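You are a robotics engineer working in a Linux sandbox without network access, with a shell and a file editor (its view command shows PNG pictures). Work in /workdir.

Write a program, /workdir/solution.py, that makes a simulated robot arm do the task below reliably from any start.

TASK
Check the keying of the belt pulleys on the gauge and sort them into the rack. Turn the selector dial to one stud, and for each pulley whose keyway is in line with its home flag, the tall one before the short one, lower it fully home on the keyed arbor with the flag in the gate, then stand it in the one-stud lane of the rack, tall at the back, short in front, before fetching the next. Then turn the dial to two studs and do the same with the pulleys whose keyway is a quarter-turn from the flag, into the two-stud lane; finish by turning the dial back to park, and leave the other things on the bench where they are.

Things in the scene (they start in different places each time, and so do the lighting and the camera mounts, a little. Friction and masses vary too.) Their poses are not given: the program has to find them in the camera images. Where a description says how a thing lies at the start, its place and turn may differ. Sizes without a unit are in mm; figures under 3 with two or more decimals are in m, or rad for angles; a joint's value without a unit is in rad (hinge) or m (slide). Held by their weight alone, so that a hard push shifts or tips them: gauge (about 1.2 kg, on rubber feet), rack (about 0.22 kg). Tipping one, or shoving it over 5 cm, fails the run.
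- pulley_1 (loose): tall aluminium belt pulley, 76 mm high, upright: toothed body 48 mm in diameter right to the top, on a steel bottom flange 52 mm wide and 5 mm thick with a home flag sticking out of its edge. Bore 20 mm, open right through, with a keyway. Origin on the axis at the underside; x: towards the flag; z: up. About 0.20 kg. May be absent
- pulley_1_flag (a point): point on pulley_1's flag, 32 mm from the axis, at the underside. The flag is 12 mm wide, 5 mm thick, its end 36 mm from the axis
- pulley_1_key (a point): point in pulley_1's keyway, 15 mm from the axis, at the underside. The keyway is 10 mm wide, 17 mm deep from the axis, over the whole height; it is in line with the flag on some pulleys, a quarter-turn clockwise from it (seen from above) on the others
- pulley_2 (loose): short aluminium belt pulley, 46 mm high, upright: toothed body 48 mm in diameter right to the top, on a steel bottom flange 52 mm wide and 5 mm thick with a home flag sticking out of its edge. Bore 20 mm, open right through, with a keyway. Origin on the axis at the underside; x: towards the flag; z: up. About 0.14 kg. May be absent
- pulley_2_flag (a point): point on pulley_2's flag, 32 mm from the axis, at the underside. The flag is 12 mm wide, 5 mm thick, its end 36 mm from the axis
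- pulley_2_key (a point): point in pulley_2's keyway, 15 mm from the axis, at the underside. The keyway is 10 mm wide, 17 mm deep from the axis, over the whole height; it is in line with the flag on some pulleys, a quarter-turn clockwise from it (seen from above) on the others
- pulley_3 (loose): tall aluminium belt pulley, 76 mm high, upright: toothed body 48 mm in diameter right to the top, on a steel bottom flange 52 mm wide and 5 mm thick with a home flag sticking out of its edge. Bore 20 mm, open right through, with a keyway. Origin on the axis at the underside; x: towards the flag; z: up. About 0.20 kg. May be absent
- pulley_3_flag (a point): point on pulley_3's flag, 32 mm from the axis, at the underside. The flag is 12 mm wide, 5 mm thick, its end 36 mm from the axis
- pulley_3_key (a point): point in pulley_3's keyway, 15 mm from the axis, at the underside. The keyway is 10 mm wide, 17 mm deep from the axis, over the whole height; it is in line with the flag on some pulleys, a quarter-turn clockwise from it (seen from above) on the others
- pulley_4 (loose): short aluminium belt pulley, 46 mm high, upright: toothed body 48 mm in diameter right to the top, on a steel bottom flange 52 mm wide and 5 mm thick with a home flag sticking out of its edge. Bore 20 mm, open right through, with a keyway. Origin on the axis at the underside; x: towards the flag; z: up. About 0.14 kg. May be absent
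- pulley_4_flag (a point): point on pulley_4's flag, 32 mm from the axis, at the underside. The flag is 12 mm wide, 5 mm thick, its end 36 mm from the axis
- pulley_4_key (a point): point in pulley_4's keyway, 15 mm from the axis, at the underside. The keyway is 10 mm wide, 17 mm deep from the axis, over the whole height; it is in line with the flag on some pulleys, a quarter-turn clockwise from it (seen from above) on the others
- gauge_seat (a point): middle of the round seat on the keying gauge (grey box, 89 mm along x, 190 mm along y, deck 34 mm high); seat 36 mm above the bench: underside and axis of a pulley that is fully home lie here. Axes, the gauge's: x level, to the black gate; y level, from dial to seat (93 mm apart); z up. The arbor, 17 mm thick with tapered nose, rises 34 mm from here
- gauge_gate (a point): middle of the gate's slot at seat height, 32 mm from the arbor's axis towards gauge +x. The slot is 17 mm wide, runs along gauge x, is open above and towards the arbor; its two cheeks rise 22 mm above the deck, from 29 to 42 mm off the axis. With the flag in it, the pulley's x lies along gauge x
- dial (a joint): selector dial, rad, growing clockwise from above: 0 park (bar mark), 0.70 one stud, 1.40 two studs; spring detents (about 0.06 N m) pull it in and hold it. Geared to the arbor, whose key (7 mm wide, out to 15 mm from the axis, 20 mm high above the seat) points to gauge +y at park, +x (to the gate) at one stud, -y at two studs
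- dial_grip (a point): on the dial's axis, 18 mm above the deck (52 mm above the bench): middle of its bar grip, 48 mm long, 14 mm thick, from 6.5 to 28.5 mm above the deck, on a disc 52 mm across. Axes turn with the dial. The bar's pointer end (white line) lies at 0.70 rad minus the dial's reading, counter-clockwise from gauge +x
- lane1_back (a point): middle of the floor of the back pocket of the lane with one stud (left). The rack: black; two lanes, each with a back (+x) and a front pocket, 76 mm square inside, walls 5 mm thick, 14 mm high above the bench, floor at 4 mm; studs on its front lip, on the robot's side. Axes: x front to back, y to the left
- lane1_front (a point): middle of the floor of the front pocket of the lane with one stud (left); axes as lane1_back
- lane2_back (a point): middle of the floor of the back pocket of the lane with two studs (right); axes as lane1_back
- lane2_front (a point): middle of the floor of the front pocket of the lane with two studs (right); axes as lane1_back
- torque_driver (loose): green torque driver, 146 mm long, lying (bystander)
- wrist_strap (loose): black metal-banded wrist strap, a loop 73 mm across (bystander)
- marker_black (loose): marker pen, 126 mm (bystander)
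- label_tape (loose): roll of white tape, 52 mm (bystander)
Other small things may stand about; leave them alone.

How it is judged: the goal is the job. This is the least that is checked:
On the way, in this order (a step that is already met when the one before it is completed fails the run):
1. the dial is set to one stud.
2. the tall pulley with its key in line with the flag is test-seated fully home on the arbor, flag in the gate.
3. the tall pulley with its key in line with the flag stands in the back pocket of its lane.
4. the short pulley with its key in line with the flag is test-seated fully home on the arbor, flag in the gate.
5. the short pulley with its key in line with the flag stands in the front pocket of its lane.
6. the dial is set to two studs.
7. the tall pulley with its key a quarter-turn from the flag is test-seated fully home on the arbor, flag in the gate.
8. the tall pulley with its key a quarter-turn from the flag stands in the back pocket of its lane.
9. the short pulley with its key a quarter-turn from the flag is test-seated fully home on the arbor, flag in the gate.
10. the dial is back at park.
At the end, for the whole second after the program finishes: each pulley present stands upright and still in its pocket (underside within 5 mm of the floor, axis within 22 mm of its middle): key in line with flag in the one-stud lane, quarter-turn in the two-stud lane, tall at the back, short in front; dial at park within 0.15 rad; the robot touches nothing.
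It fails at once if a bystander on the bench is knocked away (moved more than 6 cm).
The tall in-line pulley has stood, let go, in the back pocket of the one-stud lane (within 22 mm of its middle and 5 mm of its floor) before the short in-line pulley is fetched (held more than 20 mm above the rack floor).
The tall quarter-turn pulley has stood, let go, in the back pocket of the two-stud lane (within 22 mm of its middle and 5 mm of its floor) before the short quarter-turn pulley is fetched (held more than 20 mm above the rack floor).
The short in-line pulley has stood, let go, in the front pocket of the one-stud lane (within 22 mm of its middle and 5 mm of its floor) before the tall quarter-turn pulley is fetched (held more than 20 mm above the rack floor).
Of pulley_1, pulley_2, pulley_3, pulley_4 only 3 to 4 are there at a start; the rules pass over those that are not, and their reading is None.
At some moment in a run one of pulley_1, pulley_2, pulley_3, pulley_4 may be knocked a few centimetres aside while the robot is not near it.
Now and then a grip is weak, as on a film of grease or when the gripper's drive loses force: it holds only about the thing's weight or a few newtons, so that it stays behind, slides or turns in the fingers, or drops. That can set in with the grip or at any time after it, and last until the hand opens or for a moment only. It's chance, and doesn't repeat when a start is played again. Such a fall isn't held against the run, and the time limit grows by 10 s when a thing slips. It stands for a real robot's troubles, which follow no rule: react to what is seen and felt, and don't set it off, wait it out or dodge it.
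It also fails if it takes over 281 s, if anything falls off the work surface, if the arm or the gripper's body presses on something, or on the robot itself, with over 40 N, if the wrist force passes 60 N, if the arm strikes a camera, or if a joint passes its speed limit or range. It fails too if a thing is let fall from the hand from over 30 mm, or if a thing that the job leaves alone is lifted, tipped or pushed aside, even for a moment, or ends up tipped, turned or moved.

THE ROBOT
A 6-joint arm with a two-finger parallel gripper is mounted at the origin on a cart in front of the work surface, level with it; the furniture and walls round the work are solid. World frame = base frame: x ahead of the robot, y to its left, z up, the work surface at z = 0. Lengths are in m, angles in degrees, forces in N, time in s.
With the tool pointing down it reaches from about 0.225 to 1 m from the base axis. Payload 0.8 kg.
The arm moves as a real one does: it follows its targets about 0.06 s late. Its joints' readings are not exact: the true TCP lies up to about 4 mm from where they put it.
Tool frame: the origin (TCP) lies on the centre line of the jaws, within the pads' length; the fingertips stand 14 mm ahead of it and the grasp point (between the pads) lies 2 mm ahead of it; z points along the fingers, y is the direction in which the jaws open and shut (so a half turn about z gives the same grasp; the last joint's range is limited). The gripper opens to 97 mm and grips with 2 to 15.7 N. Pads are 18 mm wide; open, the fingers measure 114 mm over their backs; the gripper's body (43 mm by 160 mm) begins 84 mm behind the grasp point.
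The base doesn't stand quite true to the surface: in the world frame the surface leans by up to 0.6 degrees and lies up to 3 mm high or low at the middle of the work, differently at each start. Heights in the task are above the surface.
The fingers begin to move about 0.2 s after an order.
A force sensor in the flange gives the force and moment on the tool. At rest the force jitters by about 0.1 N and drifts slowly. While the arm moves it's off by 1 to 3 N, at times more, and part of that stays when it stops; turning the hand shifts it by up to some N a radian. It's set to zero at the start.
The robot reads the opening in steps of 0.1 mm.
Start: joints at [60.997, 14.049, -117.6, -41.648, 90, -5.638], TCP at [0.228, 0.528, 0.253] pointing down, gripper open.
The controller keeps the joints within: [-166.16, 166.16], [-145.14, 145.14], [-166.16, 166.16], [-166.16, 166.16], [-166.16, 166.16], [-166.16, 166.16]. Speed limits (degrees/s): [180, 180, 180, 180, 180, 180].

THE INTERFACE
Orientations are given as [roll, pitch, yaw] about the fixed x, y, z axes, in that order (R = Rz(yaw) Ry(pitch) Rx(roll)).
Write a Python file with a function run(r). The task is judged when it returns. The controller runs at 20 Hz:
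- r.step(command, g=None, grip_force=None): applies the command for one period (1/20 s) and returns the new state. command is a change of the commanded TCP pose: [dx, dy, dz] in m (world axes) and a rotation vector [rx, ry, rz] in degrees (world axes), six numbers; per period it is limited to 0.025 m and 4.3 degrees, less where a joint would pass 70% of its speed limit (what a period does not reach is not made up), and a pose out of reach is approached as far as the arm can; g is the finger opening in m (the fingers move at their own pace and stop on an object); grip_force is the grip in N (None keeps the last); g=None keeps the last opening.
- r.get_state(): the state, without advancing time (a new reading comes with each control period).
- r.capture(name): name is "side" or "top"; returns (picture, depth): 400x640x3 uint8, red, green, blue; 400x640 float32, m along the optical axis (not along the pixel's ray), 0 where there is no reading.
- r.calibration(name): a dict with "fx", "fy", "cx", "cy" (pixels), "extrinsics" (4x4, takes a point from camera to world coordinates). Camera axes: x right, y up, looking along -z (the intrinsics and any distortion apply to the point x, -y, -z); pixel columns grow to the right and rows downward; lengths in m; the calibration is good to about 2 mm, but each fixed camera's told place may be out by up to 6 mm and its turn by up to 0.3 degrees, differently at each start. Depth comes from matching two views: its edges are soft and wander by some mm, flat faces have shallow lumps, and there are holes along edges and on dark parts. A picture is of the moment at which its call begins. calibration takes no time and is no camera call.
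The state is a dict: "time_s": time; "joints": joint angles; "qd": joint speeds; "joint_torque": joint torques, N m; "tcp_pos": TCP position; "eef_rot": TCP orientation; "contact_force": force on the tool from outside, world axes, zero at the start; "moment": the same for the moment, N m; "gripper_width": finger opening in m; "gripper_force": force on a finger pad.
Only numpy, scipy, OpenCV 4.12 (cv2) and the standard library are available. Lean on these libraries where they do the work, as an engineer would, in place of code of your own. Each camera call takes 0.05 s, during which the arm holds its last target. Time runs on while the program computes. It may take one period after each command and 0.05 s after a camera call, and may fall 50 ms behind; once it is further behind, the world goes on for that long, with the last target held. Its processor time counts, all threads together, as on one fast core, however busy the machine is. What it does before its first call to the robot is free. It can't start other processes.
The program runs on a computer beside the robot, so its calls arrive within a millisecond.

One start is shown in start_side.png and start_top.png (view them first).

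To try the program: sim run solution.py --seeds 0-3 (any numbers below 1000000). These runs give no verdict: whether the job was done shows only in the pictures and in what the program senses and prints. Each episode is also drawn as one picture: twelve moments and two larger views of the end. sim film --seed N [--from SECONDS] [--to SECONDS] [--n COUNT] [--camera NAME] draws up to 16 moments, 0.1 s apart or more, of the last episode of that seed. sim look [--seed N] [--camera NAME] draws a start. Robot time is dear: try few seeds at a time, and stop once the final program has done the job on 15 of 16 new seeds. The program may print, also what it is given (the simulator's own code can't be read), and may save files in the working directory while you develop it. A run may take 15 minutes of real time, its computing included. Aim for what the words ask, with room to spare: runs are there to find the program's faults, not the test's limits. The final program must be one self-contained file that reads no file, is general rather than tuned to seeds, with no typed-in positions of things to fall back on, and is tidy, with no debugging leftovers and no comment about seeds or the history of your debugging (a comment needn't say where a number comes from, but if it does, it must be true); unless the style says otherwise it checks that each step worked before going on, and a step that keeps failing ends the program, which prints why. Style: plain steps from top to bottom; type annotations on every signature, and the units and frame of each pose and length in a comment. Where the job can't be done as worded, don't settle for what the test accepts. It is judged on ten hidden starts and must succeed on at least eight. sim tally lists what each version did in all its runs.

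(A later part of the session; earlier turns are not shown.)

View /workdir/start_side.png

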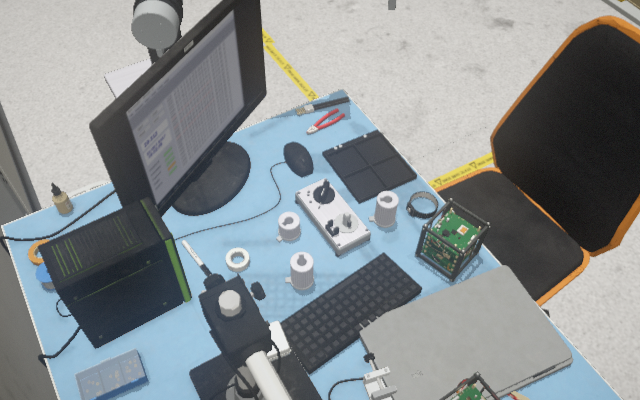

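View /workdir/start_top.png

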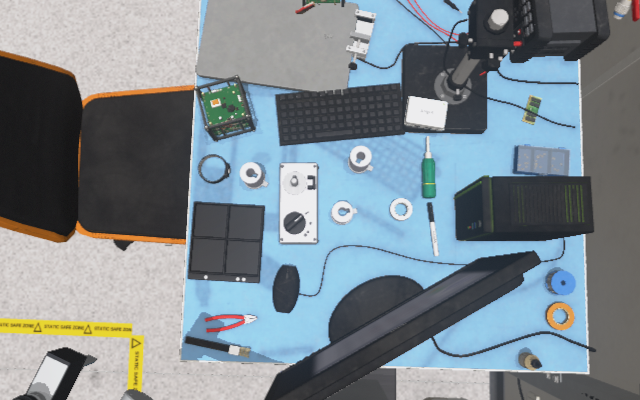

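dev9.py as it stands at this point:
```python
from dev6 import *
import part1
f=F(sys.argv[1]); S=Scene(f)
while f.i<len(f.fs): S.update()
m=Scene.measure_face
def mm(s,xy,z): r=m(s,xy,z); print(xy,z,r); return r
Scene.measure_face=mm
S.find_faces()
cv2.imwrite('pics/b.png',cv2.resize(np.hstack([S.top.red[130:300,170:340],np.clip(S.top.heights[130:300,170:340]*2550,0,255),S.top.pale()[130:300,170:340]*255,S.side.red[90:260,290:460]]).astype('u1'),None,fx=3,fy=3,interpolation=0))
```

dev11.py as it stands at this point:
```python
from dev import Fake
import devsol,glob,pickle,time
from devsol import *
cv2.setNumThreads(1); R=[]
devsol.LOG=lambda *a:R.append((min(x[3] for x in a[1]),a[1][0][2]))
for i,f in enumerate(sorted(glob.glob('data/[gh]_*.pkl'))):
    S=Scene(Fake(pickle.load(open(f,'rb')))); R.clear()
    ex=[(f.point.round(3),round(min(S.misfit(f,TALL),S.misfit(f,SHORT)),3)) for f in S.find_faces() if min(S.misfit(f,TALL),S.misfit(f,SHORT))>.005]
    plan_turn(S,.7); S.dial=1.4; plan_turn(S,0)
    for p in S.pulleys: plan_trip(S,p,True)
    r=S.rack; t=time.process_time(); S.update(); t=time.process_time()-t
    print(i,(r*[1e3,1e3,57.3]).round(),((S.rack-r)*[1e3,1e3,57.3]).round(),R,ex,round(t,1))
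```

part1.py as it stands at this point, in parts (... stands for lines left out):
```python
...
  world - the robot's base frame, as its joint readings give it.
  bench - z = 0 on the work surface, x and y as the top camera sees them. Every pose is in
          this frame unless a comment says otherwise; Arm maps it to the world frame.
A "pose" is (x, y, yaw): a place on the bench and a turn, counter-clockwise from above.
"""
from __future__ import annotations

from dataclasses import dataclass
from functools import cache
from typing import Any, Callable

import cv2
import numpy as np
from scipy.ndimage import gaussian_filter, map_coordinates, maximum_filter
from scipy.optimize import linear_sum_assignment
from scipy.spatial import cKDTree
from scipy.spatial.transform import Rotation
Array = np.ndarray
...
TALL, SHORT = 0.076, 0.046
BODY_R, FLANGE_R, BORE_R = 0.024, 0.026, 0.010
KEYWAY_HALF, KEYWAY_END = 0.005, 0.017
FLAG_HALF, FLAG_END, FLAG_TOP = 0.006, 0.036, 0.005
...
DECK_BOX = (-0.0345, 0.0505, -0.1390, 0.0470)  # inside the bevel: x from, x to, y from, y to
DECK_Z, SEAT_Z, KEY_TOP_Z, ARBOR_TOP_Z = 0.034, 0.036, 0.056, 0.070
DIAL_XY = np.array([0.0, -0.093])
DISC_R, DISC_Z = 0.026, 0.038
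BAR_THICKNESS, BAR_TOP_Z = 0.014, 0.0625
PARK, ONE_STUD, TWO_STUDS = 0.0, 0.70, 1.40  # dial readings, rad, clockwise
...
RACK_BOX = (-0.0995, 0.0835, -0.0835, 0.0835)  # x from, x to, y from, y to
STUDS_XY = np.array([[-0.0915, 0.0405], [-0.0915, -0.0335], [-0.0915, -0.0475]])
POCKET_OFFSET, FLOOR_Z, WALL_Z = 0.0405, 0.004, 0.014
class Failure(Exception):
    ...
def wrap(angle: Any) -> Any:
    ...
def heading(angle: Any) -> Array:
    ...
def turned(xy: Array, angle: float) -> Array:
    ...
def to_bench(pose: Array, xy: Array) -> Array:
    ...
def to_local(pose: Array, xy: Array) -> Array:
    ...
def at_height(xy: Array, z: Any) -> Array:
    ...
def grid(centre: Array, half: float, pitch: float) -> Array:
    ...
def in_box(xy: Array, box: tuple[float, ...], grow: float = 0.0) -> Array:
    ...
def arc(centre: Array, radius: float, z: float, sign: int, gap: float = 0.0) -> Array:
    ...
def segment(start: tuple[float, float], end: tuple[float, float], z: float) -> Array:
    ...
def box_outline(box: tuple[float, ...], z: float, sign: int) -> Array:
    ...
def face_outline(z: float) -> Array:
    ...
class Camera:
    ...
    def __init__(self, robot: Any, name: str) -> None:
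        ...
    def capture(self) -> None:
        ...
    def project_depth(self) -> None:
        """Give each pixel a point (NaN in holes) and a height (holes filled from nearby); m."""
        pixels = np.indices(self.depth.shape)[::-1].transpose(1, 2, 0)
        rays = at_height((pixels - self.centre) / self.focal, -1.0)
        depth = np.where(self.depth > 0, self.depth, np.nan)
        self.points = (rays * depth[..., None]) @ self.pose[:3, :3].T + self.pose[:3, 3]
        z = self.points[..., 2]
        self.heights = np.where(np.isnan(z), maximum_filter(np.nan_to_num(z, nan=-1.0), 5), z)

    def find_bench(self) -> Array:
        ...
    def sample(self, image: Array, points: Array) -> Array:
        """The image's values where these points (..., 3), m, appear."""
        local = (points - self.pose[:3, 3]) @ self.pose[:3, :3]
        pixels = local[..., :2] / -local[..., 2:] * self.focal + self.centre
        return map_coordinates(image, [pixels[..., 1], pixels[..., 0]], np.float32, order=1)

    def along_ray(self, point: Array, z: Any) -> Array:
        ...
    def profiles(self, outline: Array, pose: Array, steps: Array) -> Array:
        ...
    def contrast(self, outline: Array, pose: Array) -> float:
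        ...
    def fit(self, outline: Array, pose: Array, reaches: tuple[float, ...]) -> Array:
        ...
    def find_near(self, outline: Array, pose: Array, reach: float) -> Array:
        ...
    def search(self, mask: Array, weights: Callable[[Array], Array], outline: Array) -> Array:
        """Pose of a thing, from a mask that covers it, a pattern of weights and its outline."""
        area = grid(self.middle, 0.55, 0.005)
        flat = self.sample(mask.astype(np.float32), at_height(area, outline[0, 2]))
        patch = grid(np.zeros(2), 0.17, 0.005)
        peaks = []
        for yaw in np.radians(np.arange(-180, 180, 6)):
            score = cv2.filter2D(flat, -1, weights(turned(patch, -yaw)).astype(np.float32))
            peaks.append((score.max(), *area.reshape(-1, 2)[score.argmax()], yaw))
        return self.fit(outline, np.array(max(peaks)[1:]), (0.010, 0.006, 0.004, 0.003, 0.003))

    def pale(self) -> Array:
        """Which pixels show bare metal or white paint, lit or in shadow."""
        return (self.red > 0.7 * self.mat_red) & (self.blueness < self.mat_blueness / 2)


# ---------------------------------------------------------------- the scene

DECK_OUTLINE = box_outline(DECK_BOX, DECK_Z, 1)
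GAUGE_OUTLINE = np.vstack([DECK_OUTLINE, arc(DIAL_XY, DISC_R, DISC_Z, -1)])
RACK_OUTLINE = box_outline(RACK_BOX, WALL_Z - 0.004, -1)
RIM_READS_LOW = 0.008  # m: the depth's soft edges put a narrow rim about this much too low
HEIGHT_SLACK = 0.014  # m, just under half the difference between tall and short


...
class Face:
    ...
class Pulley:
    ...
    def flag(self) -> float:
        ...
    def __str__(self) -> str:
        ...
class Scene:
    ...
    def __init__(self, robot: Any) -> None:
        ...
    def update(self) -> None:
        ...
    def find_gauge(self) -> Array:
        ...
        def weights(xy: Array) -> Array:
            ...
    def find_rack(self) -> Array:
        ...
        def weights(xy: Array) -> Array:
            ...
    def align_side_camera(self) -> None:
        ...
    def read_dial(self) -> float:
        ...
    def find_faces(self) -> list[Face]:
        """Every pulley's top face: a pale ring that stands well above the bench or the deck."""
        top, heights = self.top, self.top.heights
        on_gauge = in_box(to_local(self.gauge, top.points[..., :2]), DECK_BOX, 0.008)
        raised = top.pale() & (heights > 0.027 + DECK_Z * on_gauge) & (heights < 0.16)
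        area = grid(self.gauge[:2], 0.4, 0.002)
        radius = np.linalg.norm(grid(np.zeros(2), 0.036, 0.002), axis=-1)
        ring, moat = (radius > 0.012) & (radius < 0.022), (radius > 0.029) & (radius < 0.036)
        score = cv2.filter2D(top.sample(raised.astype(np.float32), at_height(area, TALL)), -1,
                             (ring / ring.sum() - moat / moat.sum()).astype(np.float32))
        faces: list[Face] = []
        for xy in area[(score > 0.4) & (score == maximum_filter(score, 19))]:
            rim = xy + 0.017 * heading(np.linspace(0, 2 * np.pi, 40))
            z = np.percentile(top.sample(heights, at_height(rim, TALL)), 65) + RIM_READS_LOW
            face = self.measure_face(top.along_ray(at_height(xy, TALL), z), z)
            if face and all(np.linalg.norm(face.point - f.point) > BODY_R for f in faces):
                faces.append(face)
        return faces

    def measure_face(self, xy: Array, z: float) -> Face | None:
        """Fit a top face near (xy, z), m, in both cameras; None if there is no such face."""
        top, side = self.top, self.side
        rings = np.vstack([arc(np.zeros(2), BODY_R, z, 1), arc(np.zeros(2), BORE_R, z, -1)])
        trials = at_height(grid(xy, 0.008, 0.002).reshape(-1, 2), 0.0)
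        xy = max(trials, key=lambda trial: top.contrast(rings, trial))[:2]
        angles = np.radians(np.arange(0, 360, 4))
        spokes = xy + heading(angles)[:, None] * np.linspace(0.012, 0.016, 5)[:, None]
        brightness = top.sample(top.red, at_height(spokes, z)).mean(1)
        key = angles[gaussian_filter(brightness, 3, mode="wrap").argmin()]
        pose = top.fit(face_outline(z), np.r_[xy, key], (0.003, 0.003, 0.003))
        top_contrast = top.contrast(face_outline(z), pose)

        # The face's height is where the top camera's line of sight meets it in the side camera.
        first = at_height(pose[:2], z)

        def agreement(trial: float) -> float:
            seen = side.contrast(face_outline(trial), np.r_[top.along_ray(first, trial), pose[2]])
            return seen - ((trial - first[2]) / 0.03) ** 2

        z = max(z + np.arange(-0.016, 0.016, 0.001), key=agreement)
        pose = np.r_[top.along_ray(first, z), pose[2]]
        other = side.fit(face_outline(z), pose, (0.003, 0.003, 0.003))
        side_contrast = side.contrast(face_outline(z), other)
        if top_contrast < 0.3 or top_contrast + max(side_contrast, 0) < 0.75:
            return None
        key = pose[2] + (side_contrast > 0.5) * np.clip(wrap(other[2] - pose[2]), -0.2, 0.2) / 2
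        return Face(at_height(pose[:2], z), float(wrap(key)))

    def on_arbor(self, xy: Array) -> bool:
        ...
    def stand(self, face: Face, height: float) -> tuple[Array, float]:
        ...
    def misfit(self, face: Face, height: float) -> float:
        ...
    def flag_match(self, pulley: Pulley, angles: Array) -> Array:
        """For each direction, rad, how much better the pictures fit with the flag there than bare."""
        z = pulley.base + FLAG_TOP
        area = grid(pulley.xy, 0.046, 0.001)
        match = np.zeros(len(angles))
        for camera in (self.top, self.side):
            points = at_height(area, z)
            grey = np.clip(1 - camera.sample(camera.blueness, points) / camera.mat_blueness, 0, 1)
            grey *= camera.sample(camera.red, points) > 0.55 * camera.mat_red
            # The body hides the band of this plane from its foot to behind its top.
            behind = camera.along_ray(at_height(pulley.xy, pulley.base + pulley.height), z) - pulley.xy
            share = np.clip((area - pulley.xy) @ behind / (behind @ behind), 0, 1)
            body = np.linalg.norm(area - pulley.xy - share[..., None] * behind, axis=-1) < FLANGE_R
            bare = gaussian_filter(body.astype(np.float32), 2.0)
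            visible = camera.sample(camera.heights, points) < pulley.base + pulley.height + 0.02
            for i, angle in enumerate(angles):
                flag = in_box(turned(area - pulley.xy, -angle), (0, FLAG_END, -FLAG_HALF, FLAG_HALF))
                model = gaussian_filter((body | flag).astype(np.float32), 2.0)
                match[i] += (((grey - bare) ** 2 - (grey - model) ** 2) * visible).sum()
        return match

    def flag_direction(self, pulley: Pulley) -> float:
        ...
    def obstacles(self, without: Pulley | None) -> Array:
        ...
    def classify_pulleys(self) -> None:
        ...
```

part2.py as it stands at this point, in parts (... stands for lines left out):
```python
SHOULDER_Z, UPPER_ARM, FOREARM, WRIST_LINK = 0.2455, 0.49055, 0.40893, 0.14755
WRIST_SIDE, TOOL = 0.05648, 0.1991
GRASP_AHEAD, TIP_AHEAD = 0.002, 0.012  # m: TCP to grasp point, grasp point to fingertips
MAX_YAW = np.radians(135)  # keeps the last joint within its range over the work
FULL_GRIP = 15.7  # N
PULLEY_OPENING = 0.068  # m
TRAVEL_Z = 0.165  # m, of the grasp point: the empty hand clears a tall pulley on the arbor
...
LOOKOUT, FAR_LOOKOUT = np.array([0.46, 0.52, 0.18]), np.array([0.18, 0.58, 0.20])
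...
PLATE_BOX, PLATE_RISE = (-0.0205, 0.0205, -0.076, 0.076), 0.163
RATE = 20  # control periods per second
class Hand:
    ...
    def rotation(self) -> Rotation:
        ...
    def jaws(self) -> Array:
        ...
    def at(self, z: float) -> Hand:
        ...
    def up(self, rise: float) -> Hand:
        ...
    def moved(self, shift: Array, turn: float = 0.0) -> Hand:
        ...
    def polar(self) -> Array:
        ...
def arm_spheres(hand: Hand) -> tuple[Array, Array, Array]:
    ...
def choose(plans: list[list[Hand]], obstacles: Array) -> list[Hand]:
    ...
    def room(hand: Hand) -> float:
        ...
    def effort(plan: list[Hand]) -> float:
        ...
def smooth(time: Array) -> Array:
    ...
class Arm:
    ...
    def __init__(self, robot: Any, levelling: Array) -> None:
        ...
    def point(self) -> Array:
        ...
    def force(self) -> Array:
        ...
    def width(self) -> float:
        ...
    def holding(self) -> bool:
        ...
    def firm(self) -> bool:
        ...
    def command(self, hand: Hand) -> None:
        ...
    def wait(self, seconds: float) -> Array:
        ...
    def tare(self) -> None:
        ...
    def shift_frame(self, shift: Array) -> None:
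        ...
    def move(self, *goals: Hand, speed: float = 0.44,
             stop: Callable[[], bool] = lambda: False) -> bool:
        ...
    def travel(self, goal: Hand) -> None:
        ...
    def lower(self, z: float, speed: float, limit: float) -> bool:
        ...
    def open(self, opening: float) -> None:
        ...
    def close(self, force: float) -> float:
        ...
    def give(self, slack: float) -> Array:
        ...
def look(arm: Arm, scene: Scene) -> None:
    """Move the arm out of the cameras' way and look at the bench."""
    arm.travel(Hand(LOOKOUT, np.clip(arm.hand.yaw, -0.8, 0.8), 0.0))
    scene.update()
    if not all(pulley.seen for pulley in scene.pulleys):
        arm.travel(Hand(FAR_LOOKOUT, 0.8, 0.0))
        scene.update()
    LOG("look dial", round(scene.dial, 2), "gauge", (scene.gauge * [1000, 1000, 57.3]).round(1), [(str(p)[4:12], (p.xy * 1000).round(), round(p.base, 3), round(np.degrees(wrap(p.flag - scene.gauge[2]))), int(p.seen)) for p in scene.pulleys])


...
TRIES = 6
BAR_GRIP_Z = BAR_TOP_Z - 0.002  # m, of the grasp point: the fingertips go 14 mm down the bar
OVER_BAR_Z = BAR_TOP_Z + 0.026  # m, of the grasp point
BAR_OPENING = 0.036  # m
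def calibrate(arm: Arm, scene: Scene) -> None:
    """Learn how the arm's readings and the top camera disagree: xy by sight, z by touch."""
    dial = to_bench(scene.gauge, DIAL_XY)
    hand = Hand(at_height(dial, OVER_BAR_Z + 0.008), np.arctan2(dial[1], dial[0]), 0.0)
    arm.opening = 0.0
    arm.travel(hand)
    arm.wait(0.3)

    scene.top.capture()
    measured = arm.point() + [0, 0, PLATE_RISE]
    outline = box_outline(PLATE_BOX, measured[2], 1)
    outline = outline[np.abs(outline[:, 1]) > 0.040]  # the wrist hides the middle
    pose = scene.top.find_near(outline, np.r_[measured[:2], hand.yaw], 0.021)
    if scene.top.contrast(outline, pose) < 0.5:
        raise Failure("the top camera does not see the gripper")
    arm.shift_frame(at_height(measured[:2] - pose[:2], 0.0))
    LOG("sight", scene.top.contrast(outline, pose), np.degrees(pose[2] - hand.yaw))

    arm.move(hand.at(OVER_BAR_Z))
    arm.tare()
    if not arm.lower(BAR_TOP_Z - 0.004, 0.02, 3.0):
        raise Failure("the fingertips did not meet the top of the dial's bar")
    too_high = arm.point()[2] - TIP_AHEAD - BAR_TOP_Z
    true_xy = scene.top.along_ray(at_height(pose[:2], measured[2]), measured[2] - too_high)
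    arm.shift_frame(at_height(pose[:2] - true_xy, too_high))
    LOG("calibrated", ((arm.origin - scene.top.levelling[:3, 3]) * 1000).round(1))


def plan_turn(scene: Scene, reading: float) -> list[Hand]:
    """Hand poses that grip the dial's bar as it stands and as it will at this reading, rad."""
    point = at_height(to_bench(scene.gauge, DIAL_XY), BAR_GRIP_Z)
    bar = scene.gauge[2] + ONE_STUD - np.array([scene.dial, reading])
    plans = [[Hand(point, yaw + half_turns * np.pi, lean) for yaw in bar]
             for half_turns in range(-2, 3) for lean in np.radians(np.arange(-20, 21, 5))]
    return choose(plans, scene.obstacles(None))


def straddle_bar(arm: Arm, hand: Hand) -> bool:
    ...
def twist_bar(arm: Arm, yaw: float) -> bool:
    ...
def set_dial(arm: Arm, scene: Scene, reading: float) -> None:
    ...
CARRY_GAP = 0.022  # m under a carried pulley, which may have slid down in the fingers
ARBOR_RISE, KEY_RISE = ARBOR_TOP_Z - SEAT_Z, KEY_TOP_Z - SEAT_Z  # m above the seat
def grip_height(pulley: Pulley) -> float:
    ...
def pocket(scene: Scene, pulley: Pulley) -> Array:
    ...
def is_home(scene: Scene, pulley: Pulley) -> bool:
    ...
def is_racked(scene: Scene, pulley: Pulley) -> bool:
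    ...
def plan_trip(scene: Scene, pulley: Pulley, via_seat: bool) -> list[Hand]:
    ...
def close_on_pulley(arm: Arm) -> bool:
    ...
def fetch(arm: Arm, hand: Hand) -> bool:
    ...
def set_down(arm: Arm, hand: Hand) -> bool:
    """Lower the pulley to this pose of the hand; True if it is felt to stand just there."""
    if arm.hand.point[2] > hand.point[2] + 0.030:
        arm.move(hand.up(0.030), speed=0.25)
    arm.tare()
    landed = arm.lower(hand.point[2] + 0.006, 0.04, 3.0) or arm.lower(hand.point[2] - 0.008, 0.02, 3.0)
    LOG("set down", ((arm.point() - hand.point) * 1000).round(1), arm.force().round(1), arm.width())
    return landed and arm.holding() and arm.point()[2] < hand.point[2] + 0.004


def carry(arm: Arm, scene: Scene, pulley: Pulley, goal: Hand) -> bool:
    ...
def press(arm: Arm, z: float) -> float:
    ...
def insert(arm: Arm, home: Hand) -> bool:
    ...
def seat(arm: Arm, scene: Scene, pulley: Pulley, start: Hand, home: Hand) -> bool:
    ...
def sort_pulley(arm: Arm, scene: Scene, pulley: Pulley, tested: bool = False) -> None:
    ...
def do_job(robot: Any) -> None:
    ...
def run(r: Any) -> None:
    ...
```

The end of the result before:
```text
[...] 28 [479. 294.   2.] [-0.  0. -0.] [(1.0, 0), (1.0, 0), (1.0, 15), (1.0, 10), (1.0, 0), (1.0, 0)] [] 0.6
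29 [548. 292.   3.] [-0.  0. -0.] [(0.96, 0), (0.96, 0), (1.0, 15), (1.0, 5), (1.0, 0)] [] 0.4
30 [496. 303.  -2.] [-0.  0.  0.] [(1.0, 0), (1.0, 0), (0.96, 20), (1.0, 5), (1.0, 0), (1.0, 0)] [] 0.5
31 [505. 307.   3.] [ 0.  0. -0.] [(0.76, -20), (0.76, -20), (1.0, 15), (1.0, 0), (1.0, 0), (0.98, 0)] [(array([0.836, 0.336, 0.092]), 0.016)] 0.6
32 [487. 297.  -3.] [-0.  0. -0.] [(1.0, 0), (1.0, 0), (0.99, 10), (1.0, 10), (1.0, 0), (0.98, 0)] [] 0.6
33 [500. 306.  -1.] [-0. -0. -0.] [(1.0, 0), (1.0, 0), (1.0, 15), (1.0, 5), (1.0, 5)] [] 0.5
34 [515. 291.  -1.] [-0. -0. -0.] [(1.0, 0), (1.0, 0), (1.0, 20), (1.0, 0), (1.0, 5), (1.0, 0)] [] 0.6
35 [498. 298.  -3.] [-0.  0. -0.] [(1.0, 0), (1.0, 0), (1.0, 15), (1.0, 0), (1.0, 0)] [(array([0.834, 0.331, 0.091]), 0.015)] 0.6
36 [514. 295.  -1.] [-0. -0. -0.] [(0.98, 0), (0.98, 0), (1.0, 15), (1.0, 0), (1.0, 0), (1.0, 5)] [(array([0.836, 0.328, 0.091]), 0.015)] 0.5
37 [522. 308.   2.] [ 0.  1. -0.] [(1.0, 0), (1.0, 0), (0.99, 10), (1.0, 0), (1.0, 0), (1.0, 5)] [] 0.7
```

```bash
cd /workdir; export OPENBLAS_NUM_THREADS=1; python3 - <<'E'
s=open('part1.py').read()
s=s.replace('''        return self.fit(outline, np.array(max(peaks)[1:]), (0.010, 0.006, 0.004, 0.003, 0.003))
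''','''        pose = self.fit(outline, np.array(max(peaks)[1:]), (0.010, 0.006, 0.004))
        return self.find_near(outline, pose, 0.009)
''')
s=s.replace('''        top_contrast = top.contrast(face_outline(z), pose)
''','''        top_contrast = top.contrast(face_outline(z), pose)
        rim = at_height(pose[:2] + (BODY_R - 0.004) * heading(angles), z)
        if top_contrast < 0.3 or top.sample(top.pale, rim).mean() < 0.8:
            return None
''')
s=s.replace("if top_contrast < 0.3 or top_contrast + max(side_contrast, 0) < 0.75:","if top_contrast + max(side_contrast, 0) < 0.75:")
a=s.index("\n    def pale("); b=s.index("\n\n# ---------------------------------------------------------------- the scene")
s=s[:a]+'''
    def pale(self) -> Array:
        """Which pixels show bare metal or white paint, lit or in shadow."""
        return (self.red > 0.7 * self.mat_red) & (self.blueness < self.mat_blueness / 2)
'''+s[b:]
s=s.replace("top.sample(top.pale, rim)","top.sample(top.pale(), rim)")
s=s.replace("return map_coordinates(image, [pixels","return map_coordinates(image.astype(np.float32, copy=False),\n                               [pixels").replace("pixels[..., 0]], np.float32, order=1)","pixels[..., 0]], order=1)")
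s=s.replace("self.sample(mask.astype(np.float32), ","self.sample(mask, ").replace("top.sample(raised.astype(np.float32), ","top.sample(raised, ")
s=s.replace("        self.heights = np.where(np.isnan(z), maximum_filter(np.nan_to_num(z, nan=-1.0), 5), z)","        filled = maximum_filter(np.nan_to_num(z, nan=-1.0), 5)\n        self.heights = np.where(np.isnan(z), filled, z).astype(np.float32)")
open('part1.py','w').write(s)
E
python3 dev9.py logs/r_1799231550514 | grep Face; cat part1.py part2.py tail.py > devsol.py; python3 dev11.py | sed 's/\[(\([01].*\))\] \[/ [/' | awk '{printf "%s | ", $0} NR%3==0{print ""}'; echo
time sim run devsol.py --seeds 1,2,11,107; for d in $(ls -d logs/r_* | tail -4); do echo $d; grep -v 'plan\|grip' $d/msg.txt | sed 's/array//g; s/[][(),]//g' | cut -c1-210; done
```

```text
[0.49383706 0.34220749] 0.053640228 Face(point=array([0.4931783 , 0.34524968, 0.05064023]), key=-0.8547323628695072)
[0.57677325 0.33937715] 0.07812603 Face(point=array([0.57777845, 0.3417289 , 0.08012603]), key=-2.446504741557007)
[0.67638663 0.24567718] 0.04480058 Face(point=array([0.67633036, 0.24361455, 0.04680058]), key=2.943002425382958)
[ 0.70881916 -0.05411587] 0.07684338 Face(point=array([ 0.7113513 , -0.05623584,  0.07484338]), key=-2.8962129413433875)
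0 [510. 301.  -3.] [-0. -0. -0.]  [] 0.9 | 1 [486. 305.  -1.] [-0.  0. -0.]  [] 0.5 | 2 [499. 293.  -2.] [ 0. -0.  0.]  [] 0.5 | 
3 [533. 304.  -2.] [ 0.  0. -0.]  [] 0.5 | 4 [503. 302.  -1.] [-0. -0.  0.]  [] 0.9 | 5 [502. 296.  -2.] [ 0. -0.  0.]  [] 0.5 | 
6 [505. 300.  -3.] [-0. -0. -0.]  [] 0.5 | 7 [493. 296.  -1.] [0. 0. 0.]  [] 0.5 | 8 [529. 305.   3.] [ 0. -0. -0.]  [] 0.4 | 
9 [511. 294.   3.] [-0. -0.  0.]  [] 0.8 | 10 [526. 305.   2.] [ 0. -0. -0.]  [] 0.5 | 11 [516. 297.  -1.] [0. 0. 0.]  [] 0.4 | 
12 [503. 304.  -4.] [ 0.  0. -0.]  [] 0.5 | 13 [528. 301.  -3.] [0. 0. 0.]  [] 0.4 | 14 [531. 300.   3.] [ 0. -0. -0.]  [] 0.6 | 
15 [508. 302.  -1.] [ 0. -0. -0.]  [] 1.0 | 16 [516. 310.  -3.] [-0. -0.  0.]  [] 1.2 | 17 [527. 290.   3.] [ 0. -0.  0.]  [] 0.4 | 
18 [475. 302.  -0.] [ 0.  0. -0.]  [] 0.3 | 19 [505. 307.  -0.] [ 0. -0.  0.]  [] 0.8 | 20 [506. 295.   0.] [ 0. -0.  0.]  [] 0.8 | 
21 [492. 295.  -1.] [0. 0. 0.]  [] 0.6 | 22 [523. 290.   3.] [ 0. -0. -0.]  [] 0.5 | 23 [523. 290.   1.] [0. 0. 0.]  [] 0.6 | 
24 [519. 299.  -1.] [ 0. -0.  0.]  [] 0.5 | 25 [557. 292.   2.] [ 0. -0. -0.]  [] 0.4 | 26 [553. 302.  -2.] [-0.  0.  0.]  [] 0.7 | 
27 [509. 303.   0.] [ 0. -0.  0.]  [] 0.4 | 28 [479. 294.   2.] [ 0. -0. -0.]  [] 0.8 | 29 [548. 292.   3.] [ 0. -0. -0.]  [] 0.3 | 
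30 [496. 303.  -2.] [ 0. -0. -0.]  [] 0.8 | 31 [505. 307.   3.] [-0. -0.  0.]  [] 0.4 | 32 [487. 297.  -3.] [ 0.  0. -0.]  [] 0.5 | 
33 [500. 306.  -1.] [ 0. -0. -0.]  [] 0.9 | 34 [515. 291.  -1.] [ 0. -0. -0.]  [] 0.5 | 35 [498. 298.  -3.] [ 0. -0.  0.]  [] 1.0 | 
36 [514. 295.  -1.] [ 0. -0.  0.]  [] 0.4 | 37 [522. 309.   2.] [ 0. -0. -0.]  [] 0.5 | 
seed 1: ran (6.79 s, 1.44 s of it while the program computed)
  peaks (forces smoothed over 0.04 s; joint_speed as a share of its limit): {'wrist_N': 21.18, 'joint_speed': 0.24}
  printed:
    /workdir/logs/r_1799232955605
    Stopped: the arm has no room to reach the next thing.
    wall 22
seed 2: ran (6.76 s, 1.46 s of it while the program computed)
  peaks (forces smoothed over 0.04 s; joint_speed as a share of its limit): {'wrist_N': 17.76, 'joint_speed': 0.24}
  printed:
    /workdir/logs/r_1799232957326
    Stopped: the arm has no room to reach the next thing.
    wall 29
seed 11: ran (7.02 s, 1.43 s of it while the program computed)
  peaks (forces smoothed over 0.04 s; joint_speed as a share of its limit): {'wrist_N': 14.9, 'joint_speed': 0.24}
  printed:
    /workdir/logs/r_1799232957120
    Stopped: the arm has no room to reach the next thing.
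    wall 29
seed 107: ran (6.16 s, 0.81 s of it while the program computed)
  peaks (forces smoothed over 0.04 s; joint_speed as a share of its limit): {'wrist_N': 21.14, 'joint_speed': 0.23}
  printed:
    /workdir/logs/r_1799232955409
    Stopped: the arm has no room to reach the next thing.
    wall 25
seed 1 drawn, picture: /workdir/pics/film_51_1.png
seed 2 drawn, picture: /workdir/pics/film_51_2.png
seed 11 drawn, picture: /workdir/pics/film_51_11.png
seed 107 drawn, picture: /workdir/pics/film_51_107.png
4 run
logs/r_1799232955409
   3.5   22 sight 0.8659246563911438 -0.04805652715471045
   4.9   25 calibrated -1.1  4.  -0.8
logs/r_1799232955605
   4.1   18 sight 0.8776916265487671 -0.03618073024680479
   5.4   22 calibrated  2.8 -5.9 -0.8
logs/r_1799232957120
   3.9   25 sight 0.8541845679283142 0.003109447403649626
   5.6   29 calibrated  7.1  0.9 -7.3
logs/r_1799232957326
   4.0   24 sight 0.9124046564102173 0.04259437327977949
   5.3   29 calibrated -5.6 -1.  -2.1

real	0m55.325s
user	0m0.084s
sys	0m0.028s
```

```bash
cd /workdir; python3 - <<'E'
s=open('part1.py').read()
s=s.replace("from dataclasses import dataclass\n","from copy import copy\nfrom dataclasses import dataclass\n"); open('part1.py','w').write(s)
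s=open('part2.py').read()
a=s.index("    scene.top.capture()"); b=s.index("def plan_turn(")
t=s[a:b].replace("    scene.top.capture()","    camera = copy(scene.top)  # the scene keeps its picture without the arm\n    camera.capture()").replace("scene.top.find","camera.find").replace("scene.top.contrast","camera.contrast").replace("scene.top.along","camera.along").replace("0.004, 0.02, 3.0","0.004, 0.012, 2.5")
s=s[:a]+t+s[b:]
s=s.replace('LOG("set down", ','LOG("set down", (arm.point() * 1000).round(1), round(np.degrees(hand.yaw)), ')
s=s.replace("(p.xy * 1000).round()","(p.xy * 1000).round(1)")
open('part2.py','w').write(s)
E
cat part1.py part2.py tail.py > devsol.py; cat > show.sh <<'E'
for d in $(ls -d logs/r_* | tail -$1); do echo $d; grep -v 'plan\|grip 0.04[78][0-9]* 15.7' $d/msg.txt | sed "s/array//g; s/[][(),']//g; s/  */ /g" | cut -c1-210; done
E
time sim run devsol.py --seeds 1,2,11,107; bash show.sh 4
```

```text
seed 1: ran (94.91 s, 3.41 s of it while the program computed)
  peaks (forces smoothed over 0.04 s; joint_speed as a share of its limit): {'wrist_N': 15.89, 'joint_speed': 0.53}
  printed:
    /workdir/logs/r_1799233023559
    The tall in-line pulley is tested and racked.
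    The short in-line pulley is tested and racked.
    The tall quarter-turn pulley is tested and racked.
    The short quarter-turn pulley is tested and racked.
    Done: every pulley is tested and racked, and the dial is at park.
    wall 385
seed 2: ran (91.62 s, 3.12 s of it while the program computed)
  peaks (forces smoothed over 0.04 s; joint_speed as a share of its limit): {'wrist_N': 14.52, 'joint_speed': 0.59}
  printed:
    /workdir/logs/r_1799233023465
    The tall in-line pulley is tested and racked.
    The short in-line pulley is tested and racked.
    The tall quarter-turn pulley is tested and racked.
    The short quarter-turn pulley is tested and racked.
    Done: every pulley is tested and racked, and the dial is at park.
    wall 392
seed 11: ran (75.28 s, 3.13 s of it while the program computed)
  peaks (forces smoothed over 0.04 s; joint_speed as a share of its limit): {'wrist_N': 13.09, 'joint_speed': 0.58}
  printed:
    /workdir/logs/r_1799233023145
    The tall in-line pulley is tested and racked.
    The tall quarter-turn pulley is tested and racked.
    The short quarter-turn pulley is tested and racked.
    Done: every pulley is tested and racked, and the dial is at park.
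    wall 296
seed 107: ran (100.86 s, 3.26 s of it while the program computed)
  peaks (forces smoothed over 0.04 s; joint_speed as a share of its limit): {'wrist_N': 15.72, 'joint_speed': 0.55}
  printed:
    /workdir/logs/r_1799233022866
    The tall in-line pulley is tested and racked.
    The short in-line pulley is tested and racked.
    The tall quarter-turn pulley is tested and racked.
    The short quarter-turn pulley is tested and racked.
    The short in-line pulley is tested and racked.
    Done: every pulley is tested and racked, and the dial is at park.
    wall 429
seed 1 drawn, picture: /workdir/pics/film_55_1.png
seed 2 drawn, picture: /workdir/pics/film_55_2.png
seed 11 drawn, picture: /workdir/pics/film_55_11.png
seed 107 drawn, picture: /workdir/pics/film_55_107.png
4 run
logs/r_1799233022866
 3.8 20 sight 0.8661595582962036 -0.05382011108199648
 5.6 25 calibrated -1.2 3.9 -0.7
 9.7 38 twist 0.014039000000000001 -4.7 -1.9 13.8
 12.3 48 look dial 0.7 gauge 663.7 150.6 -86.9 tall qua 633.8 -22.9 0.0 13 1 tall in- 669.7 249.3 0.0 -29 1 short qu 710.9 -69.7 0.0 -46 1 short in 710.5 29.5 0.0 -36 1
 19.5 79 press 0.8 0.7 -0.4 0.0 -3.7 -1.1 9.1 0.048278
 24.4 96 set down 545.7 337.6 63. 41 1. 0.8 -1. -1.6 -1.1 6.1 0.048278
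 26.4 104 look dial 0.7 gauge 663.7 150.6 -86.9 tall qua 633.8 -22.9 0.0 13 1 tall in- 546.6 336.4 0.004 44 1 short qu 710.9 -69.7 0.0 -46 1 short in 710.5 29.5 0.0 -36 1
 34.6 130 press 0.9 0.9 0.6 0.0 -1.5 0.1 7.4 0.047975000000000004
 39.8 152 set down 467.2 337.6 42.7 -43 0.7 1.4 0.7 -2.8 -1.7 14.6 0.047975000000000004
 42.1 163 look dial 0.7 gauge 663.7 150.6 -86.9 tall qua 633.8 -22.9 0.0 13 1 tall in- 546.6 336.4 0.004 44 1 short qu 710.9 -69.7 0.0 -46 1 short in 467.9 339.5 0.004 -49 1
 48.0 184 twist 0.013938 -4. 0. 5.4
 50.5 195 look dial 1.4 gauge 665.4 150.6 -87.1 tall qua 633.8 -22.9 0.0 13 1 tall in- 546.6 336.4 0.004 44 1 short qu 710.9 -69.7 0.0 -46 1 short in 467.9 339.5 0.004 -48 1
 59.0 231 press 0.8 0.9 0.3 0.0 -1.2 0.6 8.9 0.048884000000000004
 63.5 252 set down 546.2 256.5 63.9 29 0.9 0.6 -0.1 -2.4 -1. 8.4 0.048884000000000004
 65.7 262 look dial 1.4 gauge 665.4 150.6 -87.1 tall qua 547.1 255.7 0.004 43 1 tall in- 547.9 337.2 0.004 42 1 short qu 710.9 -69.7 0.0 -46 1 short in 477.6 349.3 0.004 -47 1
 74.6 303 press 0.4 0.9 1.1 0.0 -1.3 -0.5 6.2 0.048884000000000004
 79.5 332 set down 465.4 258.8 43.1 58 0.9 1.1 1.1 -2.9 -0.3 10.6 0.048884000000000004
 81.7 343 look dial 1.4 gauge 665.4 150.6 -87.1 tall qua 547.1 255.7 0.004 43 1 tall in- 547.9 337.2 0.004 42 1 short qu 466.8 257.9 0.004 41 1 short in 477.6 349.3 0.004 -47 1
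 89.1 373 twist 0.013938 -6.7 -2.8 13.1
 91.7 388 look dial 0.0 gauge 666.4 150.3 -87. tall qua 547.1 255.7 0.004 43 1 tall in- 547.9 337.2 0.004 42 1 short qu 466.8 257.9 0.004 41 1 short in 477.6 349.3 0.004 -47 1
 97.5 417 set down 469.2 339.5 41.7 -47 1. 0.9 -0.3 -3.2 -2.1 15.4 0.047874
 99.6 429 look dial 0.0 gauge 666.4 150.3 -87. tall qua 547.3 255.8 0.004 43 1 tall in- 548.9 337.3 0.004 42 1 short qu 467.3 258.8 0.004 41 1 short in 471. 340.5 0.004 -51 1
logs/r_1799233023145
 4.0 20 sight 0.8552408814430237 0.004997240163150213
 6.4 29 calibrated 7.1 0.9 -7.2
 10.8 40 twist 0.013938 0.7 -5.8 7.8
 13.4 52 look dial 0.7 gauge 629.4 139.8 -94.3 short qu 575.2 30.1 0.0 -48 1 tall qua 654.1 237.6 0.0 -51 1 tall in- 678.9 -19.6 0.0 31 1
 21.7 81 press 0.4 0.6 0. 0.0 -3.3 0.1 7. 0.047874
 26.6 102 set down 557. 339.3 62.6 16 1.2 0.9 -1.4 -2.1 -0.8 8.9 0.047571
 28.6 113 look dial 0.7 gauge 629.4 139.8 -94.3 short qu 626.2 43.3 0.0 -46 1 tall qua 654.1 237.6 0.0 -51 1 tall in- 556.9 338.8 0.004 50 1
 33.3 128 twist 0.013938 2. -0.1 11.8
 36.0 145 look dial 1.4 gauge 630.2 139.7 -94.5 short qu 626.2 43.3 0.0 -46 1 tall qua 654.1 237.6 0.0 -50 1 tall in- 556.9 338.8 0.004 50 1
 43.6 169 press 0.3 0.5 -0. 0.0 -1.3 -0.2 4.3 0.048783
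 48.2 185 set down 558.2 258.3 62.8 -6 1.4 0.9 -1.2 -2.7 -0.3 10.6 0.048783
 50.4 200 look dial 1.4 gauge 630.2 139.6 -94.5 short qu 626.2 43.3 0.0 -46 1 tall qua 558.6 259. 0.004 -43 1 tall in- 556.9 338.8 0.004 50 1
 58.6 225 press -0.3 0.3 -0.2 0.0 -1. 0.2 3.5 0.048682
 63.4 247 set down 473.6 260.1 40.7 34 0.5 0.8 -1.3 -1.9 -0.7 8. 0.048682
 65.6 261 look dial 1.4 gauge 630.2 139.6 -94.5 short qu 475.2 260.8 0.004 47 1 tall qua 558.6 259. 0.004 -42 1 tall in- 556.9 338.8 0.004 50 1
 71.2 280 twist 0.013938 0.8 -0.7 -8.2
 74.0 296 look dial 0.0 gauge 629.6 140.7 -94.5 short qu 475.2 260.8 0.004 47 1 tall qua 558.6 259. 0.004 -42 1 tall in- 556.9 338.8 0.004 50 1
logs/r_1799233023465
 3.5 23 sight 0.9128400087356567 0.03985364713513152
 5.5 27 calibrated -5.7 -1. -2. 
 9.8 40 twist 0.014039000000000001 -5. 0.2 8.5
 12.4 54 look dial 0.7 gauge 651.2 146.8 -92.5 tall in- 591.5 5.1 0.0 -32 1 short qu 676.5 243.7 0.0 -9 1 short in 680.1 30.1 0.0 33 1 tall qua 711.1 -56.1 0.0 17 1
 20.8 83 press 0.7 0.4 -0.7 0.0 -3. 0.1 7.1 0.048783
 25.6 102 set down 577.6 345.6 61.8 0 0.7 0.8 -2.2 -1.4 -0.7 7.9 0.048783
 27.7 112 look dial 0.7 gauge 651.2 146.8 -92.5 tall in- 577.4 348.4 0.004 -48 1 short qu 676.5 243.7 0.0 -9 1 short in 680.1 30.1 0.0 33 1 tall qua 711.1 -56.1 0.0 17 1
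 35.8 143 press -1.4 -0.2 0.1 2.0 -1.3 0.3 5.6 0.048884000000000004
 42.1 171 set down 493.7 345.8 41.9 58 0.6 0.8 -0.1 -1.4 -0.7 8.9 0.048884000000000004
 44.2 181 look dial 0.7 gauge 651.2 146.8 -92.5 tall in- 577.3 348.4 0.004 -48 1 short qu 676.5 243.7 0.0 -9 1 short in 495.1 348.2 0.004 133 1 tall qua 711.1 -56.1 0.0 17 1
 48.8 193 twist 0.013938 1. -1.1 8.8
 51.4 204 look dial 1.4 gauge 653.2 146.6 -92.6 tall in- 577.4 348.4 0.004 -48 1 short qu 676.5 243.7 0.0 -9 1 short in 495.1 348.2 0.004 133 1 tall qua 711.1 -56.1 0.0 17 1
 60.4 241 press 0.3 -0.4 0.2 1.2 -1.6 -0.4 7.9 0.048884000000000004
 65.0 265 set down 572.1 264.6 63.2 27 1.1 0.8 -0.8 -1.2 -1.1 7.2 0.048884000000000004
 67.2 279 look dial 1.4 gauge 653.2 146.6 -92.6 tall in- 577.4 348.4 0.004 -48 1 short qu 650. 275.9 0.0 -4 1 short in 495.3 348.2 0.004 137 1 tall qua 572.7 265.9 0.004 43 1
 74.9 317 press 0.3 0. -0. 0.0 -3.1 -1.2 5.6 0.04848
 79.8 341 set down 491.2 267.8 41.5 35 1.1 0.8 -0.5 -1.6 -0.6 11.5 0.048581
 82.0 356 look dial 1.4 gauge 653.2 146.6 -92.6 tall in- 577.4 348.4 0.004 -48 1 short qu 491.8 269.4 0.004 44 1 short in 495.3 348.2 0.004 132 1 tall qua 572.7 265.9 0.004 43 1
 87.5 376 twist 0.014039000000000001 -7.5 1.7 11. 
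 90.3 392 look dial 0.0 gauge 653.6 146.4 -92.6 tall in- 577.4 348.4 0.004 -48 1 short qu 491.8 269.4 0.004 44 1 short in 495.1 348.2 0.004 133 1 tall qua 572.7 265.9 0.004 43 1
logs/r_1799233023559
 3.9 17 sight 0.877332329750061 -0.041733780063958024
 5.8 24 calibrated 2.8 -5.9 -0.7
 10.0 35 twist 0.013938 -5.4 -0.4 14.5
 12.6 44 look dial 0.7 gauge 661.3 144. -86.4 tall qua 574.2 -7.8 0.0 -41 1 short in 637.9 298.6 0.0 -13 1 short qu 697.2 26.1 0.0 38 1 tall in- 699.1 -66.7 0.0 8 1
 21.5 76 press -0.2 0.4 -0.7 0.0 -3.5 -0.4 7.9 0.047773
 26.6 93 set down 526.8 347.1 61.3 19 1.1 0.9 -2.7 0.5 -0.2 6.9 0.047672
 28.6 105 look dial 0.7 gauge 661.3 144. -86.4 tall qua 574.2 -7.8 0.0 -41 1 short in 637.9 298.6 0.0 -13 1 short qu 697.2 26.1 0.0 39 1 tall in- 527.2 348.9 0.004 44 1
 35.9 127 press 0. -0.5 0.5 0.0 -6.3 -1.7 11.4 0.048379
 41.4 147 set down 445.7 348.2 40.5 38 1. 1.1 -1.5 -1.8 -1.6 10.7 0.048379
 43.6 159 look dial 0.7 gauge 661.3 144.1 -86.4 tall qua 536.2 48.8 0.0 -33 1 short in 446.5 350.6 0.004 41 1 short qu 697.2 26.1 0.0 39 1 tall in- 527.2 348.9 0.004 44 1
 48.3 175 twist 0.013938 1. -2.5 -4.6
 50.9 187 look dial 1.4 gauge 661.9 144. -86.5 tall qua 536.2 48.8 0.0 -32 1 short in 446.5 350.6 0.004 41 1 short qu 697.2 26.1 0.0 39 1 tall in- 527.2 348.9 0.004 44 1
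 59.7 225 press 0.1 0.3 -0.5 0.8 -1.4 0.1 6. 0.048783
 64.5 251 set down 528.3 266.2 62.1 1 0.7 1. -1.9 -2.6 -0.9 13. 0.048783
 66.7 265 look dial 1.4 gauge 661.8 144.1 -86.5 tall qua 527.4 268.7 0.004 -47 1 short in 446.5 350.6 0.004 41 1 short qu 697.2 26.1 0.0 39 1 tall in- 527.2 348.9 0.004 44 1
 75.0 299 press -0.2 -0.5 -0.7 1.8 -5.9 -1.5 11.5 0.048682
 81.3 331 set down 444.8 264.1 40. 61 1. 0.8 -2. -2.5 -1.5 13.7 0.048682
 83.6 343 look dial 1.4 gauge 661.8 144.1 -86.5 tall qua 527.4 268.7 0.004 -46 1 short in 446.5 350.6 0.004 41 1 short qu 446.2 266.8 0.004 129 1 tall in- 527.2 348.9 0.004 44 1
 91.0 371 twist 0.013938 -6.1 -5.8 9.3
 93.6 384 look dial 0.0 gauge 661.7 144. -86.5 tall qua 527.4 268.7 0.004 -46 1 short in 446.5 350.6 0.004 41 1 short qu 446.2 266.8 0.004 129 1 tall in- 527.2 348.9 0.004 44 1

real	7m35.736s
user	0m0.076s
sys	0m0.012s
```

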